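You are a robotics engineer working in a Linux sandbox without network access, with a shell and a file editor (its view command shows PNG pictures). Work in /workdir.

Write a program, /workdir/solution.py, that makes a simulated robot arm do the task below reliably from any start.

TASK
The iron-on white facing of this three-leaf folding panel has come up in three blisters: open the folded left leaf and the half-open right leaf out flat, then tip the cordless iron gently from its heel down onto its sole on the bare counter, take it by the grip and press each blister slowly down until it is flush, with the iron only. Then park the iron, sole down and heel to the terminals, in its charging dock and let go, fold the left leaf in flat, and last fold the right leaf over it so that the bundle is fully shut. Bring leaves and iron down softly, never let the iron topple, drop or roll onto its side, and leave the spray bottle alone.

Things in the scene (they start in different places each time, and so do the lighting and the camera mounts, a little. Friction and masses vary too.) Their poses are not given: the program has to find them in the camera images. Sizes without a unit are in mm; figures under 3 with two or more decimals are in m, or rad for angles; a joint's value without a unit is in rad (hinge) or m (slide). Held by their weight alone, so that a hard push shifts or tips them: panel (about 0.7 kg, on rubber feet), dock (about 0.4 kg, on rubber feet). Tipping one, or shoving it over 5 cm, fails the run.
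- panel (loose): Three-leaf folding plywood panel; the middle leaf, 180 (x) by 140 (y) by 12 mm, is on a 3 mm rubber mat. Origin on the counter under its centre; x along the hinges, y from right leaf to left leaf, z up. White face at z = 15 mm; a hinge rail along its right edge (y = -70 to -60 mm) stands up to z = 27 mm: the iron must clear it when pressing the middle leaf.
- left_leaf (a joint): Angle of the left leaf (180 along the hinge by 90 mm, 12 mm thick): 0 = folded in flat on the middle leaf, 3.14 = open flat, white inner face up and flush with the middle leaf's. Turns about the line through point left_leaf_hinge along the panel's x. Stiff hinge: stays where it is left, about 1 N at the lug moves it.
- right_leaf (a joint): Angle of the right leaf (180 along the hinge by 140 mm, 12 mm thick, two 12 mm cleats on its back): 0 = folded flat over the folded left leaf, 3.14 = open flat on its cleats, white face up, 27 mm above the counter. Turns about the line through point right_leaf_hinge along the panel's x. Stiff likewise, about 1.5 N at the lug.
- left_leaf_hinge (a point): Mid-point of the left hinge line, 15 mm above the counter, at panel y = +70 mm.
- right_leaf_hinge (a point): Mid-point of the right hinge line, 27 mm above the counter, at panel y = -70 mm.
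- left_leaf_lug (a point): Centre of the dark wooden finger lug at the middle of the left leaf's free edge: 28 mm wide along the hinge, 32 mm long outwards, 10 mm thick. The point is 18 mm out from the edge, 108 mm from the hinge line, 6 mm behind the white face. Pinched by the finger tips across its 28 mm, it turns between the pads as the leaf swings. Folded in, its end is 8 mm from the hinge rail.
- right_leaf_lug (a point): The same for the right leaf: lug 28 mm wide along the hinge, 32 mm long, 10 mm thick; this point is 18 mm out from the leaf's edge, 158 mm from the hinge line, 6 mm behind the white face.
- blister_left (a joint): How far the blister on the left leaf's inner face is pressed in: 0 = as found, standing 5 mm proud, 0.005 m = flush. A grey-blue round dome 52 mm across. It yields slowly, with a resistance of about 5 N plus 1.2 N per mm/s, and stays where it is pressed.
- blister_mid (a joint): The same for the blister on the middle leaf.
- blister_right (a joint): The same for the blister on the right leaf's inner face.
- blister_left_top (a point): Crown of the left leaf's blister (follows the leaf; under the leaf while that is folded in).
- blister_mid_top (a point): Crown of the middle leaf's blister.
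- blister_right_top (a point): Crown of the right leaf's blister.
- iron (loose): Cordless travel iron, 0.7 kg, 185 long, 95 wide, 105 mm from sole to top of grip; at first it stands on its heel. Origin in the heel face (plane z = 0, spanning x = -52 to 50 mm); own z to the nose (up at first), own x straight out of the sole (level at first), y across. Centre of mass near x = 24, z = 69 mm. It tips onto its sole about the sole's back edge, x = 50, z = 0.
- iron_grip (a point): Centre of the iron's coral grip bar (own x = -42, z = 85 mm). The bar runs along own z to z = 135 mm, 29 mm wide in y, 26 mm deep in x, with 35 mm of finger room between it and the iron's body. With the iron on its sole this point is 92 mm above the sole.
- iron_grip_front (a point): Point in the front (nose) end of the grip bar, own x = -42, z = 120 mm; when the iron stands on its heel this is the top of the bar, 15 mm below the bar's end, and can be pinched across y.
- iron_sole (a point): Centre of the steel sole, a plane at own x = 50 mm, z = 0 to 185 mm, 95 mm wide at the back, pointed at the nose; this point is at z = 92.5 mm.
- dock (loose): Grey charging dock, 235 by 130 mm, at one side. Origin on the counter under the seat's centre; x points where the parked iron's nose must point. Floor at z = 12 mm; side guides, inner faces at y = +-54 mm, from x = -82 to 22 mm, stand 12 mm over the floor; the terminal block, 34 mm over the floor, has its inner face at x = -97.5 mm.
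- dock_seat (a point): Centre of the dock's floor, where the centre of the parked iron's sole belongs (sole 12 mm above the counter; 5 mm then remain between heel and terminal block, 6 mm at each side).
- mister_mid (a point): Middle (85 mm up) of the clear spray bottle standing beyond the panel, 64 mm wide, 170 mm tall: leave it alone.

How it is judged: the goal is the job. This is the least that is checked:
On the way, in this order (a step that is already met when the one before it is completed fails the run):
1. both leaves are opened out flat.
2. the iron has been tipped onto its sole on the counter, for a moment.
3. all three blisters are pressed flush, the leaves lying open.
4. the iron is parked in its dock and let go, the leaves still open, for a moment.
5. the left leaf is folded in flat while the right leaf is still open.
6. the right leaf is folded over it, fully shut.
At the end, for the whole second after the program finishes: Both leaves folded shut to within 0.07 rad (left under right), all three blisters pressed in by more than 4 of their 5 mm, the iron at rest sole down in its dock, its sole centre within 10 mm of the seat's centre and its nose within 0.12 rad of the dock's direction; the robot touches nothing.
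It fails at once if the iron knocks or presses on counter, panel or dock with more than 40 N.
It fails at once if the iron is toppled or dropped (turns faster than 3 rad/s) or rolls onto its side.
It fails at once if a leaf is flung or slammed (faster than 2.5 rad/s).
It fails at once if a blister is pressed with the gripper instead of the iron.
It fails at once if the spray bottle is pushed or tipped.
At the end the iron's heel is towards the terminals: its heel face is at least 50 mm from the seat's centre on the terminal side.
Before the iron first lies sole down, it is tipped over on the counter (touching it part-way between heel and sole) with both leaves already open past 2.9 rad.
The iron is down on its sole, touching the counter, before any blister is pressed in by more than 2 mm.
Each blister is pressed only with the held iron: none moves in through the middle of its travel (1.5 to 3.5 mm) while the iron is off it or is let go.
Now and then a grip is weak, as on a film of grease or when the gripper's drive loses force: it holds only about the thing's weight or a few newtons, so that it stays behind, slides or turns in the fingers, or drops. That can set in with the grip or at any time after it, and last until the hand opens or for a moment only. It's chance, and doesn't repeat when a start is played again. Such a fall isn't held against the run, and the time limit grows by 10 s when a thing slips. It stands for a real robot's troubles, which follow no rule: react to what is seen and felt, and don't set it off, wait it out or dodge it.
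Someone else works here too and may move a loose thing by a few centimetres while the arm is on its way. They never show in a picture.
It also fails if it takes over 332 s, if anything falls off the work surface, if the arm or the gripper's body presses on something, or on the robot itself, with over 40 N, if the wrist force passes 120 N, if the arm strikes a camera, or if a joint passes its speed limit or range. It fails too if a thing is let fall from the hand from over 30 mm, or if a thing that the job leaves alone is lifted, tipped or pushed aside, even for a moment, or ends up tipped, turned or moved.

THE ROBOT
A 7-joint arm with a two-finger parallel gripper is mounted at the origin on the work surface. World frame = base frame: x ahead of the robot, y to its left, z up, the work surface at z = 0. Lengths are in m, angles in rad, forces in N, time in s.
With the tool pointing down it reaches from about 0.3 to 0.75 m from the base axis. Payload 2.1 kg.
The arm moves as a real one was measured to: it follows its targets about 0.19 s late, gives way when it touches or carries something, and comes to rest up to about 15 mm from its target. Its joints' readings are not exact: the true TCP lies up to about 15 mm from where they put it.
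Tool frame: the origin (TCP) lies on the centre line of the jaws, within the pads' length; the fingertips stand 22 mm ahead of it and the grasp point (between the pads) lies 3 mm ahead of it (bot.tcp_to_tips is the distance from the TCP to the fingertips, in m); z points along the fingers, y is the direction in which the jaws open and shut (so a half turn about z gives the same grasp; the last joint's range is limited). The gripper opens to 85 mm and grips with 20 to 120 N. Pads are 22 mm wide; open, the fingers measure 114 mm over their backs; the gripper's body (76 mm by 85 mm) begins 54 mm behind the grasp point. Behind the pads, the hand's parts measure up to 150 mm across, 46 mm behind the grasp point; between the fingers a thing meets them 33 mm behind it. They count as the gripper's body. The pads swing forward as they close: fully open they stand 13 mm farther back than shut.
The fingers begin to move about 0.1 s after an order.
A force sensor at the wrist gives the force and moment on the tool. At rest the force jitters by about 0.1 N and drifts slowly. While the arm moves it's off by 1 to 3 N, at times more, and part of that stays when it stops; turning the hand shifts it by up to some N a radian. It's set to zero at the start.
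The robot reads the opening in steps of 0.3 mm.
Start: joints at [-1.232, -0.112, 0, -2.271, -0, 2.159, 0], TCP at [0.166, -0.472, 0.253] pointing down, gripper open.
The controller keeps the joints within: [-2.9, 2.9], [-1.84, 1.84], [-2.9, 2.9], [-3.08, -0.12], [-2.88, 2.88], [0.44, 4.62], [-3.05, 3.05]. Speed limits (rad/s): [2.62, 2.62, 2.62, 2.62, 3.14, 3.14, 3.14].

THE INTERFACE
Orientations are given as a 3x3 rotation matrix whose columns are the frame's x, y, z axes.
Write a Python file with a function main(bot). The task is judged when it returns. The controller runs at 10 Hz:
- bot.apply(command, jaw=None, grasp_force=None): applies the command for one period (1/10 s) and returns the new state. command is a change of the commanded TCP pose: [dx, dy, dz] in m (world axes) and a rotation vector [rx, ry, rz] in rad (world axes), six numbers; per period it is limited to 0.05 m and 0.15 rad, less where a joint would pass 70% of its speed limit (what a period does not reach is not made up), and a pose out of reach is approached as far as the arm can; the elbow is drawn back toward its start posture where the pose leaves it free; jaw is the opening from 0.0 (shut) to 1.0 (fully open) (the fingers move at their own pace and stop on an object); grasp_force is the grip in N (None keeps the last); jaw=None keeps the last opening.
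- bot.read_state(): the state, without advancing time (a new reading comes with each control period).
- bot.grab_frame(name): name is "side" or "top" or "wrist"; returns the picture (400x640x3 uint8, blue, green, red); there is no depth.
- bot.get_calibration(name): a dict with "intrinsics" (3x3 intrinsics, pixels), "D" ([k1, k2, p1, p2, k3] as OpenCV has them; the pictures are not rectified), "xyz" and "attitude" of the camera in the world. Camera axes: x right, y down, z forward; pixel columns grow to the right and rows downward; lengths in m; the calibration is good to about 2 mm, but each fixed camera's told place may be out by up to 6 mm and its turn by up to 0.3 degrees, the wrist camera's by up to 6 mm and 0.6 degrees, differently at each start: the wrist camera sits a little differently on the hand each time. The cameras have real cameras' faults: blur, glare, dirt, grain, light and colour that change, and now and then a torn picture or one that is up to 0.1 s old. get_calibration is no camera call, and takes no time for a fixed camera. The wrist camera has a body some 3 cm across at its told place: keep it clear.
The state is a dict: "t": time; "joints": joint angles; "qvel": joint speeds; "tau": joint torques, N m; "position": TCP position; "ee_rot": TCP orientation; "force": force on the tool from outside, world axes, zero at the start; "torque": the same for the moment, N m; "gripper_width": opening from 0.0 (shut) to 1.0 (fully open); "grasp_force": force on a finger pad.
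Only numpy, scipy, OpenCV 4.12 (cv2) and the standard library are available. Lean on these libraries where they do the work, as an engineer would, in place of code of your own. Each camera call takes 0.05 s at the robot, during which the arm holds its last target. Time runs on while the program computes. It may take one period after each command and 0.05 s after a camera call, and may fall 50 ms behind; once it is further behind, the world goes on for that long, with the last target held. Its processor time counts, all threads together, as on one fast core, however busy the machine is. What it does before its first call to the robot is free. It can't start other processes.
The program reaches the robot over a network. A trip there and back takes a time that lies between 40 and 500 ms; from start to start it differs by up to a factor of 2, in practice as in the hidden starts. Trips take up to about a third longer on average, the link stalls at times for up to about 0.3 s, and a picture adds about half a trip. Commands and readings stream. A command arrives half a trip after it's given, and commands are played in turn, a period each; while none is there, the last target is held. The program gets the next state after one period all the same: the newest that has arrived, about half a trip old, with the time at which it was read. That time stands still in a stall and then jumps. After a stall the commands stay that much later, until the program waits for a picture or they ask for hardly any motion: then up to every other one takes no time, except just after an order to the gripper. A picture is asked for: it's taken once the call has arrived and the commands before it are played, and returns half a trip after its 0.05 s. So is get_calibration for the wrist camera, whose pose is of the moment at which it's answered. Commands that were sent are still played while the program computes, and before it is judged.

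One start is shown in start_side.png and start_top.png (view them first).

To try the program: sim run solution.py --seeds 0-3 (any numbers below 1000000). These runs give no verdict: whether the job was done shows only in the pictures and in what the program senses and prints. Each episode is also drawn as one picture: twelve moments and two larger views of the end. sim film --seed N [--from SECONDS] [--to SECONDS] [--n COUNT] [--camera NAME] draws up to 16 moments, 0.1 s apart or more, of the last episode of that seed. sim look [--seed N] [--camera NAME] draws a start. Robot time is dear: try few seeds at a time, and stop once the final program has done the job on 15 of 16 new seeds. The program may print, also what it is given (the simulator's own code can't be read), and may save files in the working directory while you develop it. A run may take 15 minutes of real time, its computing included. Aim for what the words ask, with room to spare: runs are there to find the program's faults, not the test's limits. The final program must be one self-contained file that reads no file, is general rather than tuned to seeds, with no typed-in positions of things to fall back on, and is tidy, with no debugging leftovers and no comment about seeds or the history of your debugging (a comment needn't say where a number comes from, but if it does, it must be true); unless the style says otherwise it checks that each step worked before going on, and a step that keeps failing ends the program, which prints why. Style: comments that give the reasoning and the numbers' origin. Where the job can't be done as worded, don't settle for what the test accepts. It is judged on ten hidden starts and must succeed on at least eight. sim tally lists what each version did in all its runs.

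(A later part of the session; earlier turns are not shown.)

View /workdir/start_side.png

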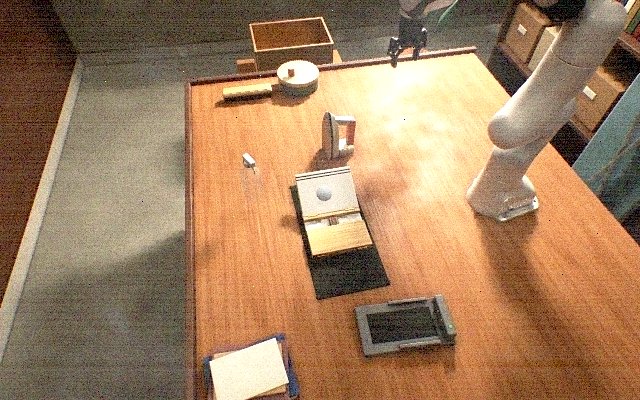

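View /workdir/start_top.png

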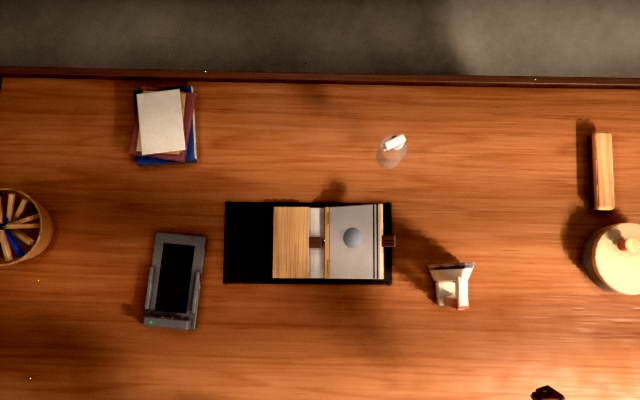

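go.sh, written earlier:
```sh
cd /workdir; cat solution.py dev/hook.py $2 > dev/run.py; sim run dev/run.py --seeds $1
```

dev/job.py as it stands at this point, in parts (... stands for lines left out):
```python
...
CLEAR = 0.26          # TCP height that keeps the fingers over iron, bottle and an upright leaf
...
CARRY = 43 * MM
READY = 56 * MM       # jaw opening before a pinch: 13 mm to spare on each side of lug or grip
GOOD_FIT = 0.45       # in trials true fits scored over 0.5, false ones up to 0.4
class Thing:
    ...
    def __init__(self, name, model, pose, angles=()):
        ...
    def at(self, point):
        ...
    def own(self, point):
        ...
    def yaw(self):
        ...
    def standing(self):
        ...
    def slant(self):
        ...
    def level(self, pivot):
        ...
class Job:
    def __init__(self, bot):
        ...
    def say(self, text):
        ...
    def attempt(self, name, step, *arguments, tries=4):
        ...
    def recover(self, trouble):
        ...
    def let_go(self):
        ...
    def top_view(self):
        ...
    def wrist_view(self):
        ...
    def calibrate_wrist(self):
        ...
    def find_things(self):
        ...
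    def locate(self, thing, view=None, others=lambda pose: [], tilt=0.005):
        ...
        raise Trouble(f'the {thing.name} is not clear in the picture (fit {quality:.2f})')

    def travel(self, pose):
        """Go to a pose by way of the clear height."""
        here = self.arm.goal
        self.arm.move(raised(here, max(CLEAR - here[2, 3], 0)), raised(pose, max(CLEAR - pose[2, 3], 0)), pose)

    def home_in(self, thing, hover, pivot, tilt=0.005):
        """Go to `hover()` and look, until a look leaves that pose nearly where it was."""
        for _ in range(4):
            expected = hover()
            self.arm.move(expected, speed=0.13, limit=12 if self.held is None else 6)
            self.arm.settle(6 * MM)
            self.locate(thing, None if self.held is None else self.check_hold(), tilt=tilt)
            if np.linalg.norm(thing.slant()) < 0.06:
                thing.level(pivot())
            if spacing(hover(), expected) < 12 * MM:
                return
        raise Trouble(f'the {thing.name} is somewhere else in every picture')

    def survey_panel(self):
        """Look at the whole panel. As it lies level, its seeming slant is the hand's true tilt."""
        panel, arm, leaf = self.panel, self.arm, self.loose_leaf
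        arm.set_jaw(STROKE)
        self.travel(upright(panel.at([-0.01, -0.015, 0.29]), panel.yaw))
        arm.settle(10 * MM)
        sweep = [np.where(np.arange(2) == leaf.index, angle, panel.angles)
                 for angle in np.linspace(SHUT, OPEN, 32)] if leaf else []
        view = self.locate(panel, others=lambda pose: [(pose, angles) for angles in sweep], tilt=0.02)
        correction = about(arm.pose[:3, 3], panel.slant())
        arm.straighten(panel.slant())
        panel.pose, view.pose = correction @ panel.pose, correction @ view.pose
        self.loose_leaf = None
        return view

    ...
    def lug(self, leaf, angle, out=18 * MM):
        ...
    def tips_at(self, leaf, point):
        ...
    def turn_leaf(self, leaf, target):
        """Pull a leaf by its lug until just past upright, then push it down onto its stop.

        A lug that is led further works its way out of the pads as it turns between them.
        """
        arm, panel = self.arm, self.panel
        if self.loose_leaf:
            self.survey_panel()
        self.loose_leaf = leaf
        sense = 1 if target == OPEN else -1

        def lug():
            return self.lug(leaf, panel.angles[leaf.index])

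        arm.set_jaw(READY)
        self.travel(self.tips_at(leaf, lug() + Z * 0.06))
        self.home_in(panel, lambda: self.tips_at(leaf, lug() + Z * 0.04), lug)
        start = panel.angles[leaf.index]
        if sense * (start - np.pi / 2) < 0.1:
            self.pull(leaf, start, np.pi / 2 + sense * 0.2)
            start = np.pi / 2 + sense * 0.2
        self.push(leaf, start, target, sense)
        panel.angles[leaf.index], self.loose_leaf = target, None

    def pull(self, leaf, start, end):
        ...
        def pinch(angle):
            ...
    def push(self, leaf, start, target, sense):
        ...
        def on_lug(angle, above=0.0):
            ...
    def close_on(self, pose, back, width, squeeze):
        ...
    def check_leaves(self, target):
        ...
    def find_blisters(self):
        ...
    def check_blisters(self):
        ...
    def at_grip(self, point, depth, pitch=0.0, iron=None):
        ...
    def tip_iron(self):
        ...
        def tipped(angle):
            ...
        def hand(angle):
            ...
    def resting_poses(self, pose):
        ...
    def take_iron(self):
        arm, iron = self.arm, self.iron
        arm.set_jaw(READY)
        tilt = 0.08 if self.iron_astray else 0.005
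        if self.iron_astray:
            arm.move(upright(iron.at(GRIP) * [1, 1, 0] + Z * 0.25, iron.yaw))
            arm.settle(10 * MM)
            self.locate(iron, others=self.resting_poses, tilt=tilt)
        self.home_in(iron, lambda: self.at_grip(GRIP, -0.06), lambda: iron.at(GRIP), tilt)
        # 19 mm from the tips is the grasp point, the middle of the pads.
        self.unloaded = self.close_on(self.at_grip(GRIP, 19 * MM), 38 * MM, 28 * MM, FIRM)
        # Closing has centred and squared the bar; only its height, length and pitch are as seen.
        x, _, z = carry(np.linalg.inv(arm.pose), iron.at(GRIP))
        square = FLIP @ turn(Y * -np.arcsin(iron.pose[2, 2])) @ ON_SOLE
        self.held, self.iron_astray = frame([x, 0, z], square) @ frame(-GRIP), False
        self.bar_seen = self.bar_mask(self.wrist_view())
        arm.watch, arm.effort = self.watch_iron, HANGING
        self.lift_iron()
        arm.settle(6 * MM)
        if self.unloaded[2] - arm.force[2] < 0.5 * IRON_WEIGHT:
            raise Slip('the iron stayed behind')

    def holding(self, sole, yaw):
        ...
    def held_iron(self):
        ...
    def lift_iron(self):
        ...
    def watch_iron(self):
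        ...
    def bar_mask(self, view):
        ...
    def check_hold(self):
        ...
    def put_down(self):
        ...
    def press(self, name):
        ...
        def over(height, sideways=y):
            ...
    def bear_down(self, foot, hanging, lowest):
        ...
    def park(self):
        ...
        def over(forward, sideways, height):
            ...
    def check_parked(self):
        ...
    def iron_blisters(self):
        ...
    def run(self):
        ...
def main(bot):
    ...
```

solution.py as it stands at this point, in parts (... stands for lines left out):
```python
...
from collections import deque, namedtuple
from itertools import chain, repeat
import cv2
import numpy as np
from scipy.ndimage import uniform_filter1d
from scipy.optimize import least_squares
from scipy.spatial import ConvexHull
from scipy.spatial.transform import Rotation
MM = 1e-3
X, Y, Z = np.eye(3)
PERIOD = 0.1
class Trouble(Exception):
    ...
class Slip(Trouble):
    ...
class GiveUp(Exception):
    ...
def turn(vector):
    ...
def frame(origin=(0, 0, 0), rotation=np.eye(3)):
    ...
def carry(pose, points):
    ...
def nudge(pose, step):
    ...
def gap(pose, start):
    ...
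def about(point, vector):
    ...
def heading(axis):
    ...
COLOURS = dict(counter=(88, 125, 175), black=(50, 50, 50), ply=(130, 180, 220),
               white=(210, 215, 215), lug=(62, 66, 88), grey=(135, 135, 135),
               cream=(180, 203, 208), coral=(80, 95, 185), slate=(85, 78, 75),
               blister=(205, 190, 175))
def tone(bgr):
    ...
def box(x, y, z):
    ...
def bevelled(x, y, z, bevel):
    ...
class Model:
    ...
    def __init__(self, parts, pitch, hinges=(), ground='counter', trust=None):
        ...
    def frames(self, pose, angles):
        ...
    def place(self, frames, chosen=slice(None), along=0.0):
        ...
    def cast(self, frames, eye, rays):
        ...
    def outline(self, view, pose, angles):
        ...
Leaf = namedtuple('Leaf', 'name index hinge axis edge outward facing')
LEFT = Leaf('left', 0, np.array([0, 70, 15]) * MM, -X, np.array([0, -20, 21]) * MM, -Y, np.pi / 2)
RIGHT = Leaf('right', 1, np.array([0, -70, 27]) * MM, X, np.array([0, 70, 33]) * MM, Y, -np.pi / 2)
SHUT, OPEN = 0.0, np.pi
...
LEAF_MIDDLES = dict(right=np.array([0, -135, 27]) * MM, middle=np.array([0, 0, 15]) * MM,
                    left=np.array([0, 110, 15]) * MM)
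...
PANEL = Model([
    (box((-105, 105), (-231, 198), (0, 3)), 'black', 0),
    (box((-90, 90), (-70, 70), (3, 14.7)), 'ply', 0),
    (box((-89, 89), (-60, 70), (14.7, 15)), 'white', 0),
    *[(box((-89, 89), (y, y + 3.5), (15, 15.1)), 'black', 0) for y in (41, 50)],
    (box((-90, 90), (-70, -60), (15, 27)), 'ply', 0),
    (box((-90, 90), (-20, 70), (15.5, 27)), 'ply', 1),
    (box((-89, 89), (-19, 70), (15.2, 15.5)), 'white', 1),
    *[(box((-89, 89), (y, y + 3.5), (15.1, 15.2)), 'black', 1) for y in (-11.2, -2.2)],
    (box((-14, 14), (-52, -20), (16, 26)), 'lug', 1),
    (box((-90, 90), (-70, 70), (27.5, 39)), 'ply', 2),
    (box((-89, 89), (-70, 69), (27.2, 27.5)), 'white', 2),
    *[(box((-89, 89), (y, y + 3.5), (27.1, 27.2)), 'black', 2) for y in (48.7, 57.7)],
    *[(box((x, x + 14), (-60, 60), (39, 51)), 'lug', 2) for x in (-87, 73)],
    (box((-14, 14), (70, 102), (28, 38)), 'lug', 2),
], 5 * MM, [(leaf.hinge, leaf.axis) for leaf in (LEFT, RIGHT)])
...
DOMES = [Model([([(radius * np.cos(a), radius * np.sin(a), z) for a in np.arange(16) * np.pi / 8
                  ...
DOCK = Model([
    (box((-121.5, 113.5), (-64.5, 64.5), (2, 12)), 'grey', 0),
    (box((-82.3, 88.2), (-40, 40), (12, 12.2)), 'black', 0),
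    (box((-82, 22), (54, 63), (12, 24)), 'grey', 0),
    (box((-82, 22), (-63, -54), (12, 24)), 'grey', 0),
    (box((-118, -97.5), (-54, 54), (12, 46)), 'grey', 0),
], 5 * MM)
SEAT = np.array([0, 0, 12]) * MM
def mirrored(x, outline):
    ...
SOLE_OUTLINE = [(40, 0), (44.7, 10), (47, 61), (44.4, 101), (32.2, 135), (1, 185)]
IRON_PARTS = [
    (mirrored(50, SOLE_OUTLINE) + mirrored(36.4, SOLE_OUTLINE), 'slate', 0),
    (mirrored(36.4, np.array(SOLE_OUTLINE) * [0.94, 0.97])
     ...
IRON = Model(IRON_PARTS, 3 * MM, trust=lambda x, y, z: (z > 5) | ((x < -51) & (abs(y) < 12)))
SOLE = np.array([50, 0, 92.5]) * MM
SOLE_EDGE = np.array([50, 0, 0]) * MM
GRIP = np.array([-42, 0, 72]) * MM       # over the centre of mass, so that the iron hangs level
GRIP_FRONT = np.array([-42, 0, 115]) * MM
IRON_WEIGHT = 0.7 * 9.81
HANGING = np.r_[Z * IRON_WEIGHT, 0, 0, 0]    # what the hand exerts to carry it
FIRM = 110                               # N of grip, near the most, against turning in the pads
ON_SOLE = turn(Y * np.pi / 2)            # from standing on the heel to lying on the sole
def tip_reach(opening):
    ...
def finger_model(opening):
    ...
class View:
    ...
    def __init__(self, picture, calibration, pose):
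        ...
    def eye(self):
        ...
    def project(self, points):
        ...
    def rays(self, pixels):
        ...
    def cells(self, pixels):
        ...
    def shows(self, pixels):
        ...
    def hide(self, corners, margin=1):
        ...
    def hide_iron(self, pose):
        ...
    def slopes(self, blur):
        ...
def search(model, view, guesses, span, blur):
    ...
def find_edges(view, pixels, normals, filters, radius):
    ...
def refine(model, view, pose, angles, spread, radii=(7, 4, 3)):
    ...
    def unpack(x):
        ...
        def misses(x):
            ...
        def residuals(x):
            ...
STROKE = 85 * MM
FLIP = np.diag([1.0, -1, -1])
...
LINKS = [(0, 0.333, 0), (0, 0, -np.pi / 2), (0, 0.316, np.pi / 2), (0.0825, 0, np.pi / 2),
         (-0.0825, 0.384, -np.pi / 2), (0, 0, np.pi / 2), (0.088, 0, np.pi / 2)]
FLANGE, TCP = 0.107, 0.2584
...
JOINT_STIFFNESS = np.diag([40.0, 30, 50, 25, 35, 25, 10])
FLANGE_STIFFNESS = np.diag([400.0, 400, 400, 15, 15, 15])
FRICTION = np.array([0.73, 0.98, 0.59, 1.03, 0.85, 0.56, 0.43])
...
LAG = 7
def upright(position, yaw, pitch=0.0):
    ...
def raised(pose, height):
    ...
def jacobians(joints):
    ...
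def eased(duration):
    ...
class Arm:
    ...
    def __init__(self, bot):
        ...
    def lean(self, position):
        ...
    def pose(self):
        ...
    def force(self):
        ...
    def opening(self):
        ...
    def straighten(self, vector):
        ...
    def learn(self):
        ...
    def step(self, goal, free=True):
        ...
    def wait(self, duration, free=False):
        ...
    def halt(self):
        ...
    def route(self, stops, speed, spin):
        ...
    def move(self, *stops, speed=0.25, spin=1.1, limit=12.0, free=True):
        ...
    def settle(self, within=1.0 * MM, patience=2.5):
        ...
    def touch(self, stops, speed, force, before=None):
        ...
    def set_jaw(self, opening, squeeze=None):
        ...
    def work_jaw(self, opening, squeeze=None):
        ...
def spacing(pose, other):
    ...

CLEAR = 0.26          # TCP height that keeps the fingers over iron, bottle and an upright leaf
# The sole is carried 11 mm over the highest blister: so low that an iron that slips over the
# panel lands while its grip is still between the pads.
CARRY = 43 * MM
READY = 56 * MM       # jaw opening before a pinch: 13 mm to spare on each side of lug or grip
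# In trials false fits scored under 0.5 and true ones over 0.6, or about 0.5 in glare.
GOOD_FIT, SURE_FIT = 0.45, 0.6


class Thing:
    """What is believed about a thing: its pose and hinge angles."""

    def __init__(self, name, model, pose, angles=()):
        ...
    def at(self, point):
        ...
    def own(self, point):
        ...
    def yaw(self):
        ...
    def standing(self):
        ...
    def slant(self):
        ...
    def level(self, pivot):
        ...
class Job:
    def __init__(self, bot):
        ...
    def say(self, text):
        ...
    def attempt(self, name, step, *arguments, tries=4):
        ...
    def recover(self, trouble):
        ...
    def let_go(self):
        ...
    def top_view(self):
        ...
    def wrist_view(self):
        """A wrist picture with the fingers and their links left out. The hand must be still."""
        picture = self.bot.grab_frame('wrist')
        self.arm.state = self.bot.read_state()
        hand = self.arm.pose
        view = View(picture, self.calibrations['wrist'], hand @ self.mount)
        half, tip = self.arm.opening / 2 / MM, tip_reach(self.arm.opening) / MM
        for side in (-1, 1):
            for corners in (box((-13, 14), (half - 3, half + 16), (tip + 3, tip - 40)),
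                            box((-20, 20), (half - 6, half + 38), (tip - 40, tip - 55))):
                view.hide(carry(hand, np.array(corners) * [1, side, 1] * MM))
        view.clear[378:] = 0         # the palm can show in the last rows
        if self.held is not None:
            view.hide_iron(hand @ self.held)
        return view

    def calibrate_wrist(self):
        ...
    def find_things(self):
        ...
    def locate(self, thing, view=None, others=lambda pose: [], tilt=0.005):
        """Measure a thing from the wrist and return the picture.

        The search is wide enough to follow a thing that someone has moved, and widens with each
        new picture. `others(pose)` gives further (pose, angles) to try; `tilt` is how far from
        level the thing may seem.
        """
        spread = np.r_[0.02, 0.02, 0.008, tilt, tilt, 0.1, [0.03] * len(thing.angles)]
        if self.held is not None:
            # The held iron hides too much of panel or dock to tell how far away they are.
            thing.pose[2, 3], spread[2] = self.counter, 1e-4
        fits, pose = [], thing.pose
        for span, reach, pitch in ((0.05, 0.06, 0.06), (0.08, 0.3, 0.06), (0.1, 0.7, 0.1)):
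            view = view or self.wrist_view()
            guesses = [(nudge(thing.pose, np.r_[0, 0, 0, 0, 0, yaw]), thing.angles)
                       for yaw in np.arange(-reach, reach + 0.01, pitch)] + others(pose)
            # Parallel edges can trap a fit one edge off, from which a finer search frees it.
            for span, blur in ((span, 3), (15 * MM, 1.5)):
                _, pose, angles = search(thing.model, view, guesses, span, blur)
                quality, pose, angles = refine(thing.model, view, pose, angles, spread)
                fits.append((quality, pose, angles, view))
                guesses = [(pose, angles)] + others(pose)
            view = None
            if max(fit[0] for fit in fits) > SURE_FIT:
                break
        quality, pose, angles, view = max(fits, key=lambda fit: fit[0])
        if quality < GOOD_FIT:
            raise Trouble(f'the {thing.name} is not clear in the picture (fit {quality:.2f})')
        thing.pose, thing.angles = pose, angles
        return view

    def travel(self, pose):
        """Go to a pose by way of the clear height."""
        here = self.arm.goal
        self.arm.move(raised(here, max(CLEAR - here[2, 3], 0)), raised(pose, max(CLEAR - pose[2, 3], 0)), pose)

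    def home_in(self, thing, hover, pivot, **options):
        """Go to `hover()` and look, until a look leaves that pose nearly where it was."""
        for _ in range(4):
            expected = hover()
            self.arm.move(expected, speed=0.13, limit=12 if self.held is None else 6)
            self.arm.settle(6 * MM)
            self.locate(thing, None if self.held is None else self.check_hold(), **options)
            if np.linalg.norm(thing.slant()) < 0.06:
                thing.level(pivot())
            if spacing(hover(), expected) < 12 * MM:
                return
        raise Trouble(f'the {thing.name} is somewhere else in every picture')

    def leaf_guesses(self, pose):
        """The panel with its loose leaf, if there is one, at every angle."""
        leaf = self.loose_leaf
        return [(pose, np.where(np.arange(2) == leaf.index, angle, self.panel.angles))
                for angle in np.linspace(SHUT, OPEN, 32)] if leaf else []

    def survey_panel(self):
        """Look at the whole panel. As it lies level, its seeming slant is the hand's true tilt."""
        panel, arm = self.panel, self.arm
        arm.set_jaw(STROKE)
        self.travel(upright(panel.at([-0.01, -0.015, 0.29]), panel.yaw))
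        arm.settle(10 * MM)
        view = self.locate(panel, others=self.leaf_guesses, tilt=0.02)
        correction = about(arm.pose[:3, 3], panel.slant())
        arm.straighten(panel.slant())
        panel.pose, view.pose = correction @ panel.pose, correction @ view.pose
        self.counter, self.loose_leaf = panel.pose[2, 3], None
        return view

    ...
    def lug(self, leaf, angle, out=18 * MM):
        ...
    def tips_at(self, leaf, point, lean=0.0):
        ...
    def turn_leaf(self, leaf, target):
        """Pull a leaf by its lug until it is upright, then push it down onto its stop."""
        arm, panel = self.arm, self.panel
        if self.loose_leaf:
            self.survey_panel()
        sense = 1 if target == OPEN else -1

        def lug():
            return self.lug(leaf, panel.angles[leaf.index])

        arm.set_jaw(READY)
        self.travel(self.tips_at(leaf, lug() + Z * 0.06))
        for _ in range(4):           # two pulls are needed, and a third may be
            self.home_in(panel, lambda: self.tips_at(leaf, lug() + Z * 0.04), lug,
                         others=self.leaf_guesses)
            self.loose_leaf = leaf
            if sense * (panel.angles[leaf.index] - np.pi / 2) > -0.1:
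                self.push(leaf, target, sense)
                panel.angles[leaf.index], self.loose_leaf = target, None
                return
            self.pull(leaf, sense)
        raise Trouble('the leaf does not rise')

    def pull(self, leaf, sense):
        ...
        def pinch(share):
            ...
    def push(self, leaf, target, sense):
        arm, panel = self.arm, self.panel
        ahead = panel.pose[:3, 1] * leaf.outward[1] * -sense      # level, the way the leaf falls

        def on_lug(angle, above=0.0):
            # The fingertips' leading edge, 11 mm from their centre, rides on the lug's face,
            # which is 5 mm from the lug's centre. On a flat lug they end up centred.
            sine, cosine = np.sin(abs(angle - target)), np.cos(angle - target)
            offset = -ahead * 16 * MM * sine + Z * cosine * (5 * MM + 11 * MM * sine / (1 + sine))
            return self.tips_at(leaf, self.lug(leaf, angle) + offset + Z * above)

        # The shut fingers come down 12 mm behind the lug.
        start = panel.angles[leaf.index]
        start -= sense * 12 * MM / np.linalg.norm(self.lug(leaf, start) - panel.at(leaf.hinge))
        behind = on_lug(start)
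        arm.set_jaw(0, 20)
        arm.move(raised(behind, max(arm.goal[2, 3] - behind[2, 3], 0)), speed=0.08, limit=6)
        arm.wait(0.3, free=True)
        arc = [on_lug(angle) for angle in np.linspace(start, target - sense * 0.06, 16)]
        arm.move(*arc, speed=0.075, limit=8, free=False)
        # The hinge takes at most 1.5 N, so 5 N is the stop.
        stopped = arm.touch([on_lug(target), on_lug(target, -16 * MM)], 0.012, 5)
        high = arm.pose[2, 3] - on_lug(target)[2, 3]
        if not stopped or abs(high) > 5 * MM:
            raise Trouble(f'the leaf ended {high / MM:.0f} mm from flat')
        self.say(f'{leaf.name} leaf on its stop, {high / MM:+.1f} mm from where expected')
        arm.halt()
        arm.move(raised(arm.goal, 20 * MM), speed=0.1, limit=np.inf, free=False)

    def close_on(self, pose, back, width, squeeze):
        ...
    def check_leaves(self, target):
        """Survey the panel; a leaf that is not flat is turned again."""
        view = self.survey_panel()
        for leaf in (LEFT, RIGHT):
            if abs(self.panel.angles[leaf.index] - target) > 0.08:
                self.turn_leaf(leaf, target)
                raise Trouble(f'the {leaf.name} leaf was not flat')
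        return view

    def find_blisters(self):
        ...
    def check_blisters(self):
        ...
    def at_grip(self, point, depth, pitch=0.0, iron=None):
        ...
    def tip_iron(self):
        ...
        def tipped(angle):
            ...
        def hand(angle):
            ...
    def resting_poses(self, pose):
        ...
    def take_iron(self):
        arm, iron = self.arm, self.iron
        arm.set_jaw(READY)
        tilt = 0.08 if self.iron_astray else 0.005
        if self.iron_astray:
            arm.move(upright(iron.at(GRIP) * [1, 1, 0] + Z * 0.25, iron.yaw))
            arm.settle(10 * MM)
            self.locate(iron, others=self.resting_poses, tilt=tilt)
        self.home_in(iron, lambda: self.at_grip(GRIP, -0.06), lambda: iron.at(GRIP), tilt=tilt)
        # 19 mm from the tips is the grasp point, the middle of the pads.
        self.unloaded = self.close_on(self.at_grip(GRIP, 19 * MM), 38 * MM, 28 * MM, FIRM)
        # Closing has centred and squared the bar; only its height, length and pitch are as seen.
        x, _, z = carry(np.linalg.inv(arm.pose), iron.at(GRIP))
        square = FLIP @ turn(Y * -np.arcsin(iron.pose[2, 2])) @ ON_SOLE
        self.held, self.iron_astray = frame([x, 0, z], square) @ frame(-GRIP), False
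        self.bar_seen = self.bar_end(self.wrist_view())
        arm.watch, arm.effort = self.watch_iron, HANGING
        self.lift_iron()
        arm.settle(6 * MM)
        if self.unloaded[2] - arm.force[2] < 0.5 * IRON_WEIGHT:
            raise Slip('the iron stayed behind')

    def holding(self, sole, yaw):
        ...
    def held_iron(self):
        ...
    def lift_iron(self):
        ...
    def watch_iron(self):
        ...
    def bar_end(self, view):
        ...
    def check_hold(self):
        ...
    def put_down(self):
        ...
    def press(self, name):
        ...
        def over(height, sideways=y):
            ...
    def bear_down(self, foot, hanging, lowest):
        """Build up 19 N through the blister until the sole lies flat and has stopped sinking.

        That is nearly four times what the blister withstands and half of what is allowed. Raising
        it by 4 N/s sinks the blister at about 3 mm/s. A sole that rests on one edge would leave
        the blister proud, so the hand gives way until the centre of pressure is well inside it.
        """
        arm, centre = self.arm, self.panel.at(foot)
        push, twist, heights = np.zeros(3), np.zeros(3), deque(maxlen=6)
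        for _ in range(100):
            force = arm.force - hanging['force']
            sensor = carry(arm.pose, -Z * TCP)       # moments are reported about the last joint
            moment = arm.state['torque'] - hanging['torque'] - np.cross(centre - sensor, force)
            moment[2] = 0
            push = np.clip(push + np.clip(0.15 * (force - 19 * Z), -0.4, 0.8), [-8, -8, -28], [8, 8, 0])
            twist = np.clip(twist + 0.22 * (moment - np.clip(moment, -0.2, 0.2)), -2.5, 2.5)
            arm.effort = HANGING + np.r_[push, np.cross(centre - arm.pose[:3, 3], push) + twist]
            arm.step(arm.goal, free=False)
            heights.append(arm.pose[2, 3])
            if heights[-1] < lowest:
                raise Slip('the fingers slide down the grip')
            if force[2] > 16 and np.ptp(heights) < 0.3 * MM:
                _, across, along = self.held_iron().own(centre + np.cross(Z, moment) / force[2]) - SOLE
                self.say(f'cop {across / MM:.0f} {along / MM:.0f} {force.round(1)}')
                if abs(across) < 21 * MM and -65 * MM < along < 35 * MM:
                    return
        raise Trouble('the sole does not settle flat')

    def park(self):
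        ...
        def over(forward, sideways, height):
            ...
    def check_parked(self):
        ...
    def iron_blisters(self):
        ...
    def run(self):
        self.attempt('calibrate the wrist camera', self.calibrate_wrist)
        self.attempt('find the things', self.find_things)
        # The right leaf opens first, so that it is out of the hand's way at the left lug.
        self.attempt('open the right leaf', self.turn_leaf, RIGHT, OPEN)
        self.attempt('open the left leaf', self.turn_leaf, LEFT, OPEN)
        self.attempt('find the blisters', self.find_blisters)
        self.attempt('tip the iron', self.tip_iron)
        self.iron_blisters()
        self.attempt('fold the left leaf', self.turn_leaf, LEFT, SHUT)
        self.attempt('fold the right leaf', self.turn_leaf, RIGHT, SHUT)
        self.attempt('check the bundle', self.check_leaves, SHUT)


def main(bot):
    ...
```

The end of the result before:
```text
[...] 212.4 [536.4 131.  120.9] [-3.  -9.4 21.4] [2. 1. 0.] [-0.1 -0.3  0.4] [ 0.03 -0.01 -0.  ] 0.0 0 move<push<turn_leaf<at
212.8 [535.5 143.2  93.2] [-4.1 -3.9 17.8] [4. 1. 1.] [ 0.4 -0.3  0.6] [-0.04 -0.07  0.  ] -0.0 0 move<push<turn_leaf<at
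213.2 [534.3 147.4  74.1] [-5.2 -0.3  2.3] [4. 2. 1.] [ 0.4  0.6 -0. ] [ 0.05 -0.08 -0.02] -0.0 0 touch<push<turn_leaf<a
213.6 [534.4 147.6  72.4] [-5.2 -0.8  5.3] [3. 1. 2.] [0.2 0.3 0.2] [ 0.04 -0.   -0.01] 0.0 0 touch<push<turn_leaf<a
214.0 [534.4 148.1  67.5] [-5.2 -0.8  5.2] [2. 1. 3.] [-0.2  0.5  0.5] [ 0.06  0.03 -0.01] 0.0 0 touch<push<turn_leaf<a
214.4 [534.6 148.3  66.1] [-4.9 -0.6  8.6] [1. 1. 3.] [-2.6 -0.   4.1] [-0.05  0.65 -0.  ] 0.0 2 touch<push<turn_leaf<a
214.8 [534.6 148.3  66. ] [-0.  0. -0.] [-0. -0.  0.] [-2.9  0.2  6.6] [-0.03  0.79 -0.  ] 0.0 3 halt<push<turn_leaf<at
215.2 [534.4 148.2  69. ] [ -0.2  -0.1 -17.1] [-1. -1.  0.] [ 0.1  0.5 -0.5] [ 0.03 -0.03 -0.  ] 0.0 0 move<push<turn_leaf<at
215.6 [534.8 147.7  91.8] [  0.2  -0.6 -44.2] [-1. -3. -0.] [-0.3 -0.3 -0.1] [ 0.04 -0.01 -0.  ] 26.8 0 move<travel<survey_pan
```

```bash
cd /workdir && python3 - <<'E'
exec(open('/workdir/dev/ed.py').read())
rep("""        if self.held is not None:
            # The held iron hides too much of panel or dock to tell how far away they are.
            thing.pose[2, 3], spread[2] = self.counter, 1e-4
""","")
rep("""                fits.append((quality, pose, angles, view))
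                guesses""","""                fits.append((quality, pose, angles, view))
                if quality > PERFECT_FIT:
                    break
                guesses""")
rep("""        thing.pose, thing.angles = pose, angles
        return view
""","""        # A leaf within the measurement's scatter of a stop is taken to lie on it.
        stops = np.where(angles < np.pi / 2, SHUT, OPEN)
        thing.pose, thing.angles = pose, np.where(np.abs(angles - stops) < 0.05, stops, angles)
        if self.held is not None:
            thing.pose[2, 3] = self.counter      # the iron hides too much to judge distance by
        return view
""")
rep("GOOD_FIT, SURE_FIT = 0.45, 0.6","GOOD_FIT, SURE_FIT, PERFECT_FIT = 0.45, 0.6, 0.88")
rep("def home_in(self, thing, hover, pivot, **options):","def home_in(self, thing, hover, pivot, tilt=0.005):")
rep("self.check_hold(), **options)","self.check_hold(), tilt=tilt)")
rep("lambda: iron.at(GRIP), tilt=tilt)","lambda: iron.at(GRIP), tilt)")
between("    def leaf_guesses(self","    def survey_panel","")
rep("""        panel, arm = self.panel, self.arm
        arm.set_jaw(STROKE)
""","""        panel, arm, leaf = self.panel, self.arm, self.loose_leaf
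        arm.set_jaw(STROKE)
""")
rep("""        view = self.locate(panel, others=self.leaf_guesses, tilt=0.02)
""","""        sweep = [np.where(np.arange(2) == leaf.index, angle, panel.angles)
                 for angle in np.linspace(SHUT, OPEN, 32)] if leaf else []
        view = self.locate(panel, others=lambda pose: [(pose, angles) for angles in sweep], tilt=0.02)
""")
between("        for _ in range(4):           # two pulls","    def pull(",'''        self.home_in(panel, lambda: self.tips_at(leaf, lug() + Z * 0.04), lug)
        self.loose_leaf = leaf
        while sense * (panel.angles[leaf.index] - np.pi / 2) < -0.05:
            self.pull(leaf, sense)
        self.push(leaf, target, sense)
        panel.angles[leaf.index], self.loose_leaf = target, None

''')
between("        # The shut fingers come down 12 mm","        arc = [",'''        # Start 15 mm behind the lug, to which the open fingers come level or from above.
        start = panel.angles[leaf.index]
        start -= sense * 15 * MM / np.linalg.norm(self.lug(leaf, start) - panel.at(leaf.hinge))
        behind = on_lug(start)
        arm.move(raised(behind, max(arm.goal[2, 3] - behind[2, 3], 0)), speed=0.08, limit=6)
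        arm.settle(4 * MM, 1)
        arm.work_jaw(0, 20)
        if arm.opening > 3 * MM:
            raise Trouble('the fingers shut on the lug instead of behind it')
''')
rep("if abs(self.panel.angles[leaf.index] - target) > 0.08:","if self.panel.angles[leaf.index] != target:")
between("        arm, centre = self.arm, self.panel.at(foot)","        raise Trouble('the sole does not settle",'''        arm, centre, start = self.arm, self.panel.at(foot), self.arm.goal
        push, give, heights = np.zeros(3), np.zeros(3), deque(maxlen=6)
        flat = 0
        for _ in range(100):
            force = arm.force - hanging['force']
            sensor = carry(arm.pose, -Z * TCP)       # moments are reported about the last joint
            moment = arm.state['torque'] - hanging['torque'] - np.cross(centre - sensor, force)
            moment[2] = 0
            push = np.clip(push + np.clip(0.15 * (force - 19 * Z), -0.4, 0.8), [-8, -8, -28], [8, 8, 0])
            # Moments under 0.2 N m may be sensor error. At 25 mrad/s the lag overshoots by 10 mrad,
            # less than the wrist's friction and softness take up.
            rate = np.clip(0.1 * (moment - np.clip(moment, -0.2, 0.2)), -0.025, 0.025)
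            give = np.clip(give + rate * PERIOD, -0.08, 0.08)
            arm.effort = HANGING + np.r_[push, np.cross(centre - arm.pose[:3, 3], push)]
            arm.step(about(centre, give) @ start, free=False)
            heights.append(arm.pose[2, 3])
            if heights[-1] < lowest:
                raise Slip('the fingers slide down the grip')
            if force[2] > 16:
                _, across, along = self.held_iron().own(centre + np.cross(Z, moment) / force[2]) - SOLE
                self.say(f'cop {across / MM:.0f} {along / MM:.0f} {force.round(1)} {(give / MM).round()}')
                # Resting on a side edge was seen to put the centre of pressure 25 to 35 mm out.
                flat += abs(across) < 20 * MM and -60 * MM < along < 35 * MM
                if flat >= 3 and np.ptp(heights) < 0.3 * MM:
                    return
''')
save()
E
cat > dev/x_survey.py <<'E'

# dev: take survey pictures with leaves part-way, through the ordinary recovery path
_pull=Job.pull;_done=set()
def _p(self,leaf,sense):
    _pull(self,leaf,sense)
    k=(leaf.name,sense,round(self.panel.angles[leaf.index]/.88))
    if k not in _done and self.arm.state['t']<900:
        _done.add(k);self.say(f'inject {leaf.name} true angle {self.panel.angles[leaf.index]:.2f}');self.panel.angles[leaf.index]-=sense*.5;raise Trouble('injected')
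Job.pull=_p
def _run(self):
    self.attempt('calibrate the wrist camera', self.calibrate_wrist)
    self.attempt('find the things', self.find_things)
    self.attempt('open the right leaf', self.turn_leaf, RIGHT, OPEN)
    self.attempt('open the left leaf', self.turn_leaf, LEFT, OPEN)
    self.attempt('fold the left leaf', self.turn_leaf, LEFT, SHUT)
    self.attempt('fold the right leaf', self.turn_leaf, RIGHT, SHUT)
    self.attempt('check the bundle', self.check_leaves, SHUT)
Job.run=_run
E
cat solution.py dev/hook.py dev/x_survey.py > dev/run_b.py
(sim run dev/run_b.py --seeds 9 > data/out_b.txt 2>&1 &) ; bash dev/go.sh 1,7,8 > data/out_a.txt 2>&1; grep -v " cop \| bar " data/out_a.txt; cat data/out_b.txt
```

```text
seed 1: ran (184.44 s, 5.89 s of it while the program computed)
  peaks (forces smoothed over 0.04 s; joint_speed as a share of its limit): {'wrist_N': 11.96, 'joint_speed': 0.54}
  printed:
      0.0 s  calibrate the wrist camera: done
      0.0 s  find the things: done
     16.8 s  right leaf on its stop, -1.4 mm from where expected
     17.3 s  open the right leaf: done
     43.3 s  left leaf on its stop, +1.1 mm from where expected
     43.8 s  open the left leaf: done
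     47.1 s  right blister at [   9. -134.] mm (contrast 0.94)
     47.1 s  middle blister at [-18.   2.] mm (contrast 0.95)
     47.1 s  left blister at [ 19. 111.] mm (contrast 0.93)
     47.1 s  find the blisters: done
     65.1 s  sole down, +1.5 mm from where expected
     66.4 s  tip the iron: done
     84.8 s  right blister sank 5.7 mm, sole -3.4 mm from where expected
     85.4 s  press the right blister: done
     96.5 s  middle blister sank 5.5 mm, sole -2.2 mm from where expected
     97.3 s  press the middle blister: done
    106.5 s  left blister sank 5.7 mm, sole +0.1 mm from where expected
    107.3 s  press the left blister: done
    117.3 s  sole on the dock, +0.6 mm from where expected
    119.9 s  sole [ 6.  -0.6  1.3] mm from the seat, turned +0.005 rad
    119.9 s  park the iron: done
    123.2 s  right blister after pressing: contrast 0.01
    123.2 s  middle blister after pressing: contrast 0.05
    123.2 s  left blister after pressing: contrast 0.02
    123.2 s  check the blisters: done
    147.6 s  left leaf on its stop, +1.9 mm from where expected
    148.1 s  fold the left leaf: done
    178.9 s  right leaf on its stop, +0.2 mm from where expected
    179.4 s  fold the right leaf: done
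    182.9 s  check the bundle: done
    log /workdir/data/r_17009_86.pkl
seed 7: ran (188.27 s, 5.61 s of it while the program computed)
  peaks (forces smoothed over 0.04 s; joint_speed as a share of its limit): {'wrist_N': 9.43, 'joint_speed': 0.54}
  printed:
      0.0 s  calibrate the wrist camera: done
      0.0 s  find the things: done
     16.1 s  right leaf on its stop, -0.5 mm from where expected
     16.6 s  open the right leaf: done
     45.3 s  left leaf on its stop, +1.6 mm from where expected
     45.8 s  open the left leaf: done
     49.8 s  right blister at [   9. -135.] mm (contrast 0.91)
     49.8 s  middle blister at [-21.   2.] mm (contrast 0.94)
     49.8 s  left blister at [ 19. 111.] mm (contrast 0.97)
     49.8 s  find the blisters: done
     68.8 s  sole down, +0.5 mm from where expected
     70.1 s  tip the iron: done
     88.3 s  right blister sank 5.6 mm, sole -2.9 mm from where expected
     88.9 s  press the right blister: done
     98.2 s  middle blister sank 5.5 mm, sole -0.5 mm from where expected
     99.0 s  press the middle blister: done
    108.1 s  left blister sank 5.7 mm, sole +1.6 mm from where expected
    108.9 s  press the left blister: done
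    119.6 s  sole on the dock, -0.9 mm from where expected
    122.1 s  sole [ 5.4 -1.   3.1] mm from the seat, turned -0.003 rad
    122.1 s  park the iron: done
    125.6 s  right blister after pressing: contrast 0.00
    125.6 s  middle blister after pressing: contrast 0.02
    125.6 s  left blister after pressing: contrast 0.01
    125.6 s  check the blisters: done
    151.8 s  left leaf on its stop, +1.3 mm from where expected
    152.3 s  fold the left leaf: done
    182.7 s  right leaf on its stop, +1.0 mm from where expected
    183.2 s  fold the right leaf: done
    186.8 s  check the bundle: done
    log /workdir/data/r_17011_623.pkl
seed 8: ran (183.76 s, 5.47 s of it while the program computed)
  peaks (forces smoothed over 0.04 s; joint_speed as a share of its limit): {'wrist_N': 10.55, 'joint_speed': 0.55}; upsets: ['iron was moved 16 mm at 41.1 s']
  printed:
      0.0 s  calibrate the wrist camera: done
      0.0 s  find the things: done
     16.2 s  right leaf on its stop, -0.8 mm from where expected
     16.7 s  open the right leaf: done
     43.7 s  left leaf on its stop, +1.0 mm from where expected
     44.2 s  open the left leaf: done
     47.6 s  right blister at [   9. -136.] mm (contrast 0.90)
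     47.6 s  middle blister at [-21.   1.] mm (contrast 0.96)
     47.6 s  left blister at [ 19. 111.] mm (contrast 0.94)
     47.6 s  find the blisters: done
     65.9 s  sole down, +0.4 mm from where expected
     67.2 s  tip the iron: done
     85.0 s  left blister sank 5.6 mm, sole +3.9 mm from where expected
     85.8 s  press the left blister: done
     96.3 s  middle blister sank 5.6 mm, sole -1.6 mm from where expected
     97.1 s  press the middle blister: done
    106.6 s  right blister sank 5.7 mm, sole +0.7 mm from where expected
    107.2 s  press the right blister: done
    116.1 s  sole on the dock, -0.0 mm from where expected
    118.7 s  sole [2.2 1.7 3.2] mm from the seat, turned -0.008 rad
    118.7 s  park the iron: done
    122.3 s  right blister after pressing: contrast 0.01
    122.3 s  middle blister after pressing: contrast 0.04
    122.3 s  left blister after pressing: contrast 0.01
    122.3 s  check the blisters: done
    147.7 s  left leaf on its stop, +1.2 mm from where expected
    148.2 s  fold the left leaf: done
    178.5 s  right leaf on its stop, +0.3 mm from where expected
    179.0 s  fold the right leaf: done
    182.3 s  check the bundle: done
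    log /workdir/data/r_17010_913.pkl
seed 1 drawn, picture: /workdir/pics/film_19_1.png
seed 7 drawn, picture: /workdir/pics/film_19_7.png
seed 8 drawn, picture: /workdir/pics/film_19_8.png
3 run
seed 9: ran (178.57 s, 11.79 s of it while the program computed)
  peaks (forces smoothed over 0.04 s; joint_speed as a share of its limit): {'wrist_N': 8.16, 'joint_speed': 0.61}; upsets: ['iron was moved 22 mm at 60.2 s']
  printed:
      0.0 s  calibrate the wrist camera: done
      0.0 s  find the things: done
     16.5 s  right leaf on its stop, -1.2 mm from where expected
     17.0 s  open the right leaf: done
     30.0 s  inject left true angle 0.88
     30.0 s  open the left leaf: injected
     46.2 s  inject left true angle 1.77
     46.2 s  open the left leaf: injected
     61.5 s  left leaf on its stop, +0.9 mm from where expected
     62.0 s  open the left leaf: done
     72.9 s  inject left true angle 2.26
     72.9 s  fold the left leaf: injected
     91.3 s  inject left true angle 1.37
     91.3 s  fold the left leaf: injected
    107.0 s  left leaf on its stop, +1.0 mm from where expected
    107.5 s  fold the left leaf: done
    121.5 s  inject right true angle 2.26
    121.5 s  fold the right leaf: injected
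    140.1 s  inject right true angle 1.42
    140.1 s  fold the right leaf: injected
    157.8 s  fold the right leaf: the leaf ended 9 mm from flat
    173.3 s  right leaf on its stop, +1.7 mm from where expected
    173.8 s  fold the right leaf: done
    177.1 s  check the bundle: done
    log /workdir/data/r_17007_241.pkl
seed 9 drawn, picture: /workdir/pics/film_16_9.png
1 run
```

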